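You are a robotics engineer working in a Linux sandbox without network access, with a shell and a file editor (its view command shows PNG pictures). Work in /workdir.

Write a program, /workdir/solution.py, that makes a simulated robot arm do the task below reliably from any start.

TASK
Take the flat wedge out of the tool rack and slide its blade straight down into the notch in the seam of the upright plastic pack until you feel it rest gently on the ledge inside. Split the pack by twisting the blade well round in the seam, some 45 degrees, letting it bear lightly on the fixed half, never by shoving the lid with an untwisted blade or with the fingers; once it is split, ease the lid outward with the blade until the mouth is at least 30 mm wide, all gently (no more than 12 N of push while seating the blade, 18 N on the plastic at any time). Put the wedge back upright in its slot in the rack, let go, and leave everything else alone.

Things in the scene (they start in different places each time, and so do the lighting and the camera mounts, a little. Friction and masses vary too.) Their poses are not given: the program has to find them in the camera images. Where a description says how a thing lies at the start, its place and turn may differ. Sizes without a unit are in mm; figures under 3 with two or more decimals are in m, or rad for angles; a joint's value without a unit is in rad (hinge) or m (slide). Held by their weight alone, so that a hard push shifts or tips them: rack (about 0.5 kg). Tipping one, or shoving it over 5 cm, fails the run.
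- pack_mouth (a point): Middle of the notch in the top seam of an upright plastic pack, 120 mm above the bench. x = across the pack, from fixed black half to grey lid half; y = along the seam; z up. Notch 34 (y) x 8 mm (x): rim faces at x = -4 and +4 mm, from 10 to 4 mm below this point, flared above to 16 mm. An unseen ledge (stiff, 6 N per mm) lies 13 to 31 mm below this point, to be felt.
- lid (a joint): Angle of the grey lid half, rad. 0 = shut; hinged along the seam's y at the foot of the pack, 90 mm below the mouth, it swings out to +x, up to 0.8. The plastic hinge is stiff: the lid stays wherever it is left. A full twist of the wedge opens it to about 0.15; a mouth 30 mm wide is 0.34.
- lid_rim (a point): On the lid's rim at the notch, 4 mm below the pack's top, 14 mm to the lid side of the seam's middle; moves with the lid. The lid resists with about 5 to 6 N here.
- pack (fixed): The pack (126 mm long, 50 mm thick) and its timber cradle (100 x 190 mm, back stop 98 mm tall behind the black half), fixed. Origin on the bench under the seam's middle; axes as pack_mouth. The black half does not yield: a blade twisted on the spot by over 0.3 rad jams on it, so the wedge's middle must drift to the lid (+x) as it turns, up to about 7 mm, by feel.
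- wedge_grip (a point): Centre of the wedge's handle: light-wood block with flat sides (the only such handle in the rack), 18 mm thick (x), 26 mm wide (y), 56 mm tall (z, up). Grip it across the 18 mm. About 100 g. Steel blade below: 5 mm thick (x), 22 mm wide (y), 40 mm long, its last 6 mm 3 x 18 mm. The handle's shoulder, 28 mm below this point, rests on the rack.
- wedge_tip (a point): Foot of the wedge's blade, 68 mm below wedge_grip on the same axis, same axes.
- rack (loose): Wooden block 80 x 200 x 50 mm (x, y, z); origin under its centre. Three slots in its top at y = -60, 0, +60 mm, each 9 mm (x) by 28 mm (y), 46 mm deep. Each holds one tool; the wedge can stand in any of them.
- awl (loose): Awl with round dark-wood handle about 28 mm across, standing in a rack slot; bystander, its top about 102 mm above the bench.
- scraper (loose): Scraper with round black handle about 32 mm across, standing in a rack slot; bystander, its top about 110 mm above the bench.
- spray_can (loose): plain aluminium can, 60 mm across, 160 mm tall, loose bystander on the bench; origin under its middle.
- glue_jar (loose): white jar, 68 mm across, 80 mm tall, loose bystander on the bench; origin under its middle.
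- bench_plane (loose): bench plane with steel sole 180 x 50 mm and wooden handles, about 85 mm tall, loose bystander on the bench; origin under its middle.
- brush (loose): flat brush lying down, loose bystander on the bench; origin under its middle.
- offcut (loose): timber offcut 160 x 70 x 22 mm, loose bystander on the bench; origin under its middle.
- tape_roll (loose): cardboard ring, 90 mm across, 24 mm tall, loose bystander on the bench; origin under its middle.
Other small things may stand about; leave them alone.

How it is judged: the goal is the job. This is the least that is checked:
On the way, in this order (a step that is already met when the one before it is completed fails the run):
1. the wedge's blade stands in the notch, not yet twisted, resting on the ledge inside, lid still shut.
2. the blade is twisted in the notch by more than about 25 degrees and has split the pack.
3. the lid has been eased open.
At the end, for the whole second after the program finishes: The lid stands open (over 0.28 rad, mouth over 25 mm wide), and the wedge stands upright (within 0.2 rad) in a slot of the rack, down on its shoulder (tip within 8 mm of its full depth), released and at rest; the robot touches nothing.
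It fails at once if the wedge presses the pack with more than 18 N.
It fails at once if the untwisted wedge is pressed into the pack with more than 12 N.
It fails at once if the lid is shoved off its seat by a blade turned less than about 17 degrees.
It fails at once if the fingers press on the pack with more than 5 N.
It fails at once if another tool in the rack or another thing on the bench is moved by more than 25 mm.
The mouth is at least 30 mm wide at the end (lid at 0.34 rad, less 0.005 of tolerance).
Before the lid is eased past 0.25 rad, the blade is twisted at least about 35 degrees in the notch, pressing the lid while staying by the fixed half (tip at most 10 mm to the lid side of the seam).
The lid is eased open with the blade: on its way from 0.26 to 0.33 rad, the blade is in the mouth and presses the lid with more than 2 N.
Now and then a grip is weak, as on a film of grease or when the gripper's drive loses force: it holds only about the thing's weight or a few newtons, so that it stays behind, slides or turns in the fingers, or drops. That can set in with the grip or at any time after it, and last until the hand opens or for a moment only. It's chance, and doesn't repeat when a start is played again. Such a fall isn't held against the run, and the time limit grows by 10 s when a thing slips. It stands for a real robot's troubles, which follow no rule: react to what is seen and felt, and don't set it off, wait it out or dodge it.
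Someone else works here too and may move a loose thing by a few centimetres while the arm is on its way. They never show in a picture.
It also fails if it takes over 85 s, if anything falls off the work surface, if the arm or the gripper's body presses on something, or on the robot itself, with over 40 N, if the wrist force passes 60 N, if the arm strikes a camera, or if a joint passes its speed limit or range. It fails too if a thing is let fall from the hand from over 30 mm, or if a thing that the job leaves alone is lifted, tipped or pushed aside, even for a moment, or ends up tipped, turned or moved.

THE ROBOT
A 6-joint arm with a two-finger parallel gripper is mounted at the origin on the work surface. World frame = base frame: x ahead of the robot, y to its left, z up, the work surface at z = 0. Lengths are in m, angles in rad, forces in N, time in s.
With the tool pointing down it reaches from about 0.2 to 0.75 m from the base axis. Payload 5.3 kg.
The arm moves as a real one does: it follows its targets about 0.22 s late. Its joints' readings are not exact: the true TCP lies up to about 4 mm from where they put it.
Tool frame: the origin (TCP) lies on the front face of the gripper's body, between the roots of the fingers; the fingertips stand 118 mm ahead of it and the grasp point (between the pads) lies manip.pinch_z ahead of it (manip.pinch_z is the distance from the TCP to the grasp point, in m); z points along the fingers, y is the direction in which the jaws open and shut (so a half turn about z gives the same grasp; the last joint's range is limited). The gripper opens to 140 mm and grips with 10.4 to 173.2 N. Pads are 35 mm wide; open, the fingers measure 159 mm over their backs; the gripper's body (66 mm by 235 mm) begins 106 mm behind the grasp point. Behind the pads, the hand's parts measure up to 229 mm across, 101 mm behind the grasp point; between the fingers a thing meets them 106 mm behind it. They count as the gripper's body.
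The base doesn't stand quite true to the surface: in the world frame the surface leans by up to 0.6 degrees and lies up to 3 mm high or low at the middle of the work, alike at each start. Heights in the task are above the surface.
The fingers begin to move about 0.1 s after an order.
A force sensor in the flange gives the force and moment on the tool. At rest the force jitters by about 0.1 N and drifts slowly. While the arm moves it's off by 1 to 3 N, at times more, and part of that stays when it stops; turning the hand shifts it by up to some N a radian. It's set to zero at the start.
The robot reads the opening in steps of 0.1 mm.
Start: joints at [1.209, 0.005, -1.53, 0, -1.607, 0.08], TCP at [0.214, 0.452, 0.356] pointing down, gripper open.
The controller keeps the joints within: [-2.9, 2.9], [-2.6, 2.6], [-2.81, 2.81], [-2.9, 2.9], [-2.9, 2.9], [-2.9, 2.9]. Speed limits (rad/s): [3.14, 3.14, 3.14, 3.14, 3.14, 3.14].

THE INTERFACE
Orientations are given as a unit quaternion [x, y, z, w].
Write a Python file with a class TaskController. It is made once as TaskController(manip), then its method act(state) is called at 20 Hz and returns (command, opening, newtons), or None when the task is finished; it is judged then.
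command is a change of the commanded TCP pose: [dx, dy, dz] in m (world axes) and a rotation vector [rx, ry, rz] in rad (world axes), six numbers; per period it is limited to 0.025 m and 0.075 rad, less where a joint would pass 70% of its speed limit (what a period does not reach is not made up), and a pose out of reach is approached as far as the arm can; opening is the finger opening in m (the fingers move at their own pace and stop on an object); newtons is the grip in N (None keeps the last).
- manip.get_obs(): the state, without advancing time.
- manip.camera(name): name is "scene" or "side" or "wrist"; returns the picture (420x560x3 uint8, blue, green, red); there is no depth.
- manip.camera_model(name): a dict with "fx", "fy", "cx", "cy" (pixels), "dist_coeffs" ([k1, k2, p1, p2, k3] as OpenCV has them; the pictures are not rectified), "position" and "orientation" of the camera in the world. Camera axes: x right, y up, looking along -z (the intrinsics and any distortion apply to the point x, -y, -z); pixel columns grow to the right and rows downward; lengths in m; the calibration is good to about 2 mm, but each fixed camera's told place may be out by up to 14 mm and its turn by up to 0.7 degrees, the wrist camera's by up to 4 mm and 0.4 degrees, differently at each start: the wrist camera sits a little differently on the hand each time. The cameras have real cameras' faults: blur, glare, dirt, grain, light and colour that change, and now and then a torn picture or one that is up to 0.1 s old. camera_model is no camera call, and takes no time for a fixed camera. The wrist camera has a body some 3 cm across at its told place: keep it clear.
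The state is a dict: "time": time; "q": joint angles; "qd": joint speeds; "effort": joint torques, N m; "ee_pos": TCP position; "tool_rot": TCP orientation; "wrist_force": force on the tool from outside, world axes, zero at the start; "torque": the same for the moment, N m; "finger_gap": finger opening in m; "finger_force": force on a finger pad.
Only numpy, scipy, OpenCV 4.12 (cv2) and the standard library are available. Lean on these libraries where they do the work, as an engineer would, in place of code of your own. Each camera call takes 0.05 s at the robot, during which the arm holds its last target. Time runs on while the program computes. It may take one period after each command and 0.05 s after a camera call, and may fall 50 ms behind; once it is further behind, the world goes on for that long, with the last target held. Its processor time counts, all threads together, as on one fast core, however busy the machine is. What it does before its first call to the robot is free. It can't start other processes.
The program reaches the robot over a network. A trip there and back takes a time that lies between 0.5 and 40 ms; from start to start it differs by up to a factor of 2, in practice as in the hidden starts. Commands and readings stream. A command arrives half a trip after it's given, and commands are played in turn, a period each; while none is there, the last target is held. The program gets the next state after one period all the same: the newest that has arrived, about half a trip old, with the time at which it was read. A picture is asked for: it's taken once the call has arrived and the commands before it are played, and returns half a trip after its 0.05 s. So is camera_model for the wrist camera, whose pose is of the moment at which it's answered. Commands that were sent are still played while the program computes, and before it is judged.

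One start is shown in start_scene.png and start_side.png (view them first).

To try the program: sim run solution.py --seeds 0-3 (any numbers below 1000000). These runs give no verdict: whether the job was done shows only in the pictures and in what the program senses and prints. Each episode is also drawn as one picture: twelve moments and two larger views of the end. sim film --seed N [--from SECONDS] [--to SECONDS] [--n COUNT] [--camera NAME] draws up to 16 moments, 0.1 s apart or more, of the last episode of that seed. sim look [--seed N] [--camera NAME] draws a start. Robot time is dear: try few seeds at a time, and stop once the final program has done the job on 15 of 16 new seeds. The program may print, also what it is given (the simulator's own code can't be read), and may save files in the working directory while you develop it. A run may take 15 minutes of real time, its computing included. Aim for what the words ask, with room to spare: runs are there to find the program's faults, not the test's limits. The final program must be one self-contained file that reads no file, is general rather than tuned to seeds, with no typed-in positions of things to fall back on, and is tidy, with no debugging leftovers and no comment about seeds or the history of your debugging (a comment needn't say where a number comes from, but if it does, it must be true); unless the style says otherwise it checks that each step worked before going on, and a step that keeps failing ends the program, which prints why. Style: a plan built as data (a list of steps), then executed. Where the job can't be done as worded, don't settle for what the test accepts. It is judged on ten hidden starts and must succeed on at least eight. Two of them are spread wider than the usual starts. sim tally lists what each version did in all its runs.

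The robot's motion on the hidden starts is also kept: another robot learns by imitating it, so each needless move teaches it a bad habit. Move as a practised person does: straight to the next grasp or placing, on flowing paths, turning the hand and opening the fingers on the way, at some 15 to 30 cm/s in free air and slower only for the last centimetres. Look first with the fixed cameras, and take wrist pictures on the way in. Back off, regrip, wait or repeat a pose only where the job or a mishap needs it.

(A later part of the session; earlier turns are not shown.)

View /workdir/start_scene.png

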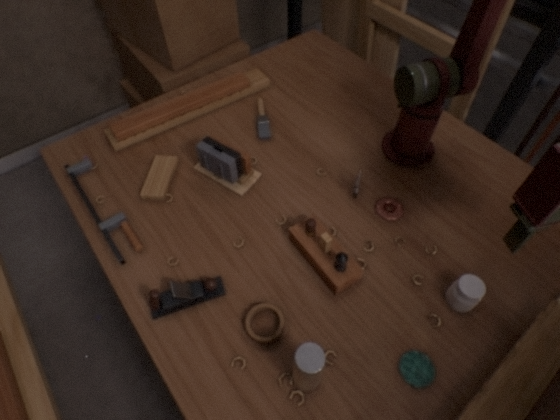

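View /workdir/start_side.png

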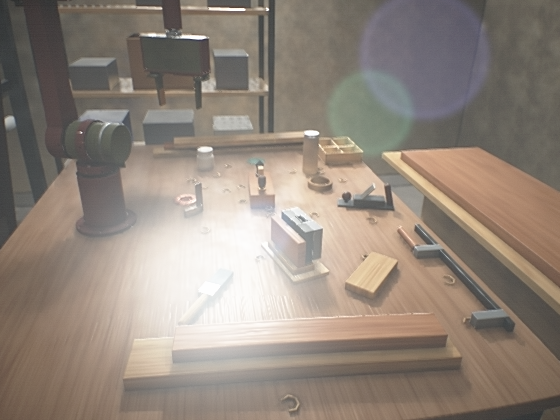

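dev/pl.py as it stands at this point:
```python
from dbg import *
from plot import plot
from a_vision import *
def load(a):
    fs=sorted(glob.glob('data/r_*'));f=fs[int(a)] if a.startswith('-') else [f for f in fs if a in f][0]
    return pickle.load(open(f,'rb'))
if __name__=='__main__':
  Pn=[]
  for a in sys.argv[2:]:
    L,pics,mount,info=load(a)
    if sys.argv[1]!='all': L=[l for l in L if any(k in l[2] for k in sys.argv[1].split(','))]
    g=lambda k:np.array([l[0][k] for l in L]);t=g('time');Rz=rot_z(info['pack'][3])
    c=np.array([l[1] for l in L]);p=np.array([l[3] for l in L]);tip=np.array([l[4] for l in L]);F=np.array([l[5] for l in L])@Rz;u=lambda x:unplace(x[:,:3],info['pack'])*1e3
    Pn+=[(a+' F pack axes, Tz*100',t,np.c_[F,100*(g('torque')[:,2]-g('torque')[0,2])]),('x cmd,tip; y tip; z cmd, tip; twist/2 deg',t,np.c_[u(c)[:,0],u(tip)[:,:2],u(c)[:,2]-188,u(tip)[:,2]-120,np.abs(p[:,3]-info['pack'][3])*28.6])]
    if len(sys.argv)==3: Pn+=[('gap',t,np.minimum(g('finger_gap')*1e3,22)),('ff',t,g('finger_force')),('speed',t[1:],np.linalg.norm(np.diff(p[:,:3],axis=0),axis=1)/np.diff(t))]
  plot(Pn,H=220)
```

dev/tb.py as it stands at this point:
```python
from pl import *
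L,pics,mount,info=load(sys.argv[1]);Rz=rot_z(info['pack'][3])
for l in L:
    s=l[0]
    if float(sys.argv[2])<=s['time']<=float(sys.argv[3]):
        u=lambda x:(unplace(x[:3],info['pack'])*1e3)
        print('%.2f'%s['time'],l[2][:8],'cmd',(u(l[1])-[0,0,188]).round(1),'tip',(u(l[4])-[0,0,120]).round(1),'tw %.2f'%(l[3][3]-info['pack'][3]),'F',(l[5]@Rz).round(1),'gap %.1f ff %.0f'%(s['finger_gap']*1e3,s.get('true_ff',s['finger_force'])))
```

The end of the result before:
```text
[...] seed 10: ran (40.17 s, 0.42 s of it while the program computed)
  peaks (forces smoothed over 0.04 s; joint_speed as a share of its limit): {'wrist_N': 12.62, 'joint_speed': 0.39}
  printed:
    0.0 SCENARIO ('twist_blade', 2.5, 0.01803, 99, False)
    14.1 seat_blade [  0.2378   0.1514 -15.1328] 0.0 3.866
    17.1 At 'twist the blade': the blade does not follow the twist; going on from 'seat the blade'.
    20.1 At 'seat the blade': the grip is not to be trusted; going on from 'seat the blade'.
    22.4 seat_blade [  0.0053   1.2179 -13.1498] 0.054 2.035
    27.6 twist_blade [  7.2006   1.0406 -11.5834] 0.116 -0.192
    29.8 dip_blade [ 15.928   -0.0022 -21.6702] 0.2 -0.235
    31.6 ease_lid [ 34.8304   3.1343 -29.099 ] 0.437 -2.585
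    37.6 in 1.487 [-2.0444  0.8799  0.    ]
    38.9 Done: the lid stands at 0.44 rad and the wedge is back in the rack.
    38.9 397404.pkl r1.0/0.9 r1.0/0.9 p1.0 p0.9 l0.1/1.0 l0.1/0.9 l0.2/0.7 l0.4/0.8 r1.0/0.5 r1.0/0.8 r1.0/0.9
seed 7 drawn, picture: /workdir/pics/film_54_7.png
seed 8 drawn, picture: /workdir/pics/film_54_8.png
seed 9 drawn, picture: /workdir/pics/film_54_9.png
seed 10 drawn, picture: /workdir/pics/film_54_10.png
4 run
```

```bash
cd /workdir; python3 - <<'E'
import sys;sys.path.insert(0,'dev')
from pl import *
L,pics,mount,info=load('397538')
tile([cv2.resize(p[2][130:360,170:350],None,fx=2,fy=2,interpolation=cv2.INTER_CUBIC) for p in pics[4:] if p[0] not in('draw_wedge','carry_to_notch')],5)
print([(p[0],round(p[7]['time'],1)) for p in pics[4:]])
E
python3 dev/tb.py 397538 19.4 30 | awk 'NR%5==0'
```

View /workdir/m.png

View /workdir/pics/film_54_7.png

```text
[('grip_in_rack', 5.4), ('draw_wedge', 6.0), ('carry_to_notch', 8.4), ('carry_to_notch', 9.3), ('seat_blade', 12.1), ('twist_blade', 17.0), ('dip_blade', 18.5), ('ease_lid', 21.2), ('carry_to_slot', 24.1), ('carry_to_slot', 24.9), ('confirm_racked', 30.1), ('confirm_racked', 30.5)]
19.62 ease_lid cmd [ 15.9   0.  -26.6] tip [ 13.9   0.7 -24.8] tw -0.51 F [-0.2 -0.1 -0.7] gap 17.7 ff 70
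19.88 ease_lid cmd [ 19.4   0.  -26.6] tip [ 13.9   0.7 -27.9] tw -0.51 F [-0.3 -0.1 -0.3] gap 17.9 ff 10
20.12 ease_lid cmd [ 22.9   0.  -26.6] tip [ 16.9   0.5 -28.8] tw -0.51 F [-5.9  0.2 -1.4] gap 18.2 ff 10
20.38 ease_lid cmd [ 26.4   0.  -26.6] tip [ 21.1   0.3 -29. ] tw -0.51 F [-6.2  0.1 -2.3] gap 18.2 ff 11
20.62 ease_lid cmd [ 29.9   0.  -26.6] tip [ 25.5   0.1 -28.9] tw -0.51 F [-6.4  0.3 -1.9] gap 18.5 ff 11
20.88 ease_lid cmd [ 32.7   0.  -26.6] tip [ 29.8  -0.1 -28.9] tw -0.51 F [-6.5  0.4 -1.3] gap 18.8 ff 11
21.12 withdraw cmd [ 32.6   0.  -26.6] tip [ 33.2  -0.3 -29. ] tw -0.51 F [-6.5  0.2 -1.4] gap 18.9 ff 11
21.43 withdraw cmd [ 26.4   0.  -26.2] tip [ 33.4  -0.3 -29. ] tw -0.51 F [-6.5  0.2 -1.6] gap 18.9 ff 11
21.68 withdraw cmd [ 23.7   0.  -11.6] tip [ 31.6  -0.2 -28.3] tw -0.51 F [-0.3 -0.1 -1. ] gap 18.6 ff 10
21.93 withdraw cmd [23.7  0.  20.8] tip [ 22.2  -0.2 -14.6] tw -0.51 F [-0.1 -0.1 -1.5] gap 18.1 ff 0
22.18 carry_to cmd [23.5  1.5 40.3] tip [23.8  0.2 18.2] tw -0.51 F [ 0.1 -0.1  1.2] gap 18.1 ff 0
22.43 carry_to cmd [20.7 26.1 41.7] tip [23.7  3.  37.9] tw -0.51 F [ 0.1 -0.4  1.7] gap 18.1 ff 0
22.68 carry_to cmd [13.8 85.4 41.7] tip [23.9 27.8 44.9] tw -0.45 F [ 0.2 -0.5  1.1] gap 18.1 ff 0
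22.93 carry_to cmd [  5.7 155.7  41.1] tip [17.  83.7 45.4] tw -0.32 F [ 0.  -0.2  0.8] gap 18.1 ff 0
23.18 carry_to cmd [ -2.4 226.   37.6] tip [  8.2 152.1  45. ] tw -0.15 F [ 0.2 -0.   1.4] gap 18.1 ff 0
23.43 carry_to cmd [-10.5 296.3  31.7] tip [ -4.7 220.6  42.9] tw 0.01 F [-0.1 -0.   0.4] gap 18.1 ff 0
23.68 carry_to cmd [-17.3 355.6  25.4] tip [-13.6 289.4  37.9] tw 0.18 F [0.  0.1 1.4] gap 18.1 ff 0
23.93 carry_to cmd [-20.1 380.1  19.8] tip [-20.3 347.   31.8] tw 0.32 F [-0.3  0.3  1.1] gap 18.1 ff 0
24.24 carry_to cmd [-21.1 379.3  11.7] tip [-25.9 390.   43. ] tw 0.39 F [-0.   0.   1.5] gap 18.1 ff 0
24.49 carry_to cmd [-21.2 378.8 -20.2] tip [-22.2 390.7  30.3] tw 0.40 F [-0.2  0.2  2.2] gap 18.1 ff 0
24.74 carry_to cmd [-21.2 378.8 -41.8] tip [-19.9 383.3 -11. ] tw 0.41 F [-0.8  1.5 -0.5] gap 18.1 ff 0
25.06 carry_to cmd [-21.5 380.6 -42.5] tip [-12.2 360.5 -95.5] tw 0.41 F [-0.8  1.5 -0.8] gap 18.1 ff 0
25.31 carry_to cmd [-21.6 381.7 -42.5] tip [-15.7 364.9 -93.4] tw 0.42 F [-0.8  1.6 -1.6] gap 18.1 ff 0
25.56 carry_to cmd [-21.6 381.7 -42.5] tip [-20.2 377.8 -61.3] tw 0.42 F [-0.2  0.7  0.8] gap 18.1 ff 0
25.81 insert_w cmd [-21.6 381.7 -48.3] tip [-21.7 381.4 -46.7] tw 0.42 F [ 0.2 -0.5  0. ] gap 18.1 ff 0
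26.06 insert_w cmd [-21.6 381.7 -62.4] tip [-21.8 381.7 -45.8] tw 0.42 F [-0.  -0.5  1.2] gap 18.1 ff 0
26.31 insert_w cmd [-21.6 381.7 -67.9] tip [-21.2 382.2 -57.8] tw 0.42 F [ 0.1 -0.5  0. ] gap 18.1 ff 0
26.56 insert_w cmd [-21.6 381.7 -72.9] tip [-21.1 382.3 -64.4] tw 0.42 F [ 0.1 -0.5 -0.3] gap 18.1 ff 0
26.81 insert_w cmd [-21.6 381.7 -77.9] tip [-20.9 382.5 -69.2] tw 0.42 F [ 0.2 -0.5  0.2] gap 18.1 ff 0
27.06 insert_w cmd [-21.6 381.7 -86.8] tip [-21.4 382.2 -76.4] tw 0.42 F [ 0.1 -0.5  0.2] gap 18.1 ff 0
27.31 insert_w cmd [-21.6 381.7 -99.3] tip [-21.6 382.1 -86.1] tw 0.42 F [ 0.2 -0.5 -0.2] gap 18.1 ff 0
27.56 insert_w cmd [ -21.6  381.7 -105.8] tip [-21.8 382.1 -97.9] tw 0.42 F [ 0.1 -0.5 -0.1] gap 18.1 ff 0
27.81 insert_w cmd [ -21.6  381.7 -107.8] tip [ -21.8  382.1 -104.5] tw 0.42 F [ 0.2 -0.5  0.5] gap 18.1 ff 0
28.06 insert_w cmd [ -21.6  381.7 -109.8] tip [ -21.7  382.2 -107.1] tw 0.42 F [ 0.2 -0.5  0.5] gap 18.1 ff 0
28.31 insert_w cmd [ -21.6  381.7 -111.8] tip [ -21.8  382.2 -109.2] tw 0.42 F [ 0.2 -0.5  0.5] gap 18.1 ff 0
28.56 insert_w cmd [ -21.6  381.7 -113.8] tip [ -21.8  382.2 -111.3] tw 0.42 F [ 0.1 -0.4  0.4] gap 18.1 ff 0
28.81 insert_w cmd [ -21.6  381.7 -115.8] tip [ -21.8  382.2 -113.3] tw 0.42 F [ 0.2 -0.5 -0.3] gap 18.1 ff 0
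29.06 let_go cmd [ -21.6  381.7 -114.1] tip [ -21.8  382.2 -114.8] tw 0.42 F [ 0.2 -0.4  0.4] gap 22.9 ff 0
29.31 let_go cmd [ -21.6  381.7 -108.4] tip [-20.3 378.7 -75.7] tw 0.42 F [ 0.2 -0.5  0. ] gap 49.8 ff 0
29.56 let_go cmd [-21.6 381.7 -70.2] tip [-20.3 376.9 -74.6] tw 0.42 F [ 0.2 -0.6 -0.7] gap 50.0 ff 0
29.81 let_go cmd [-21.6 381.7 -32. ] tip [-21.6 379.1 -55.3] tw 0.42 F [ 0.3 -0.6 -0.7] gap 50.0 ff 0
```

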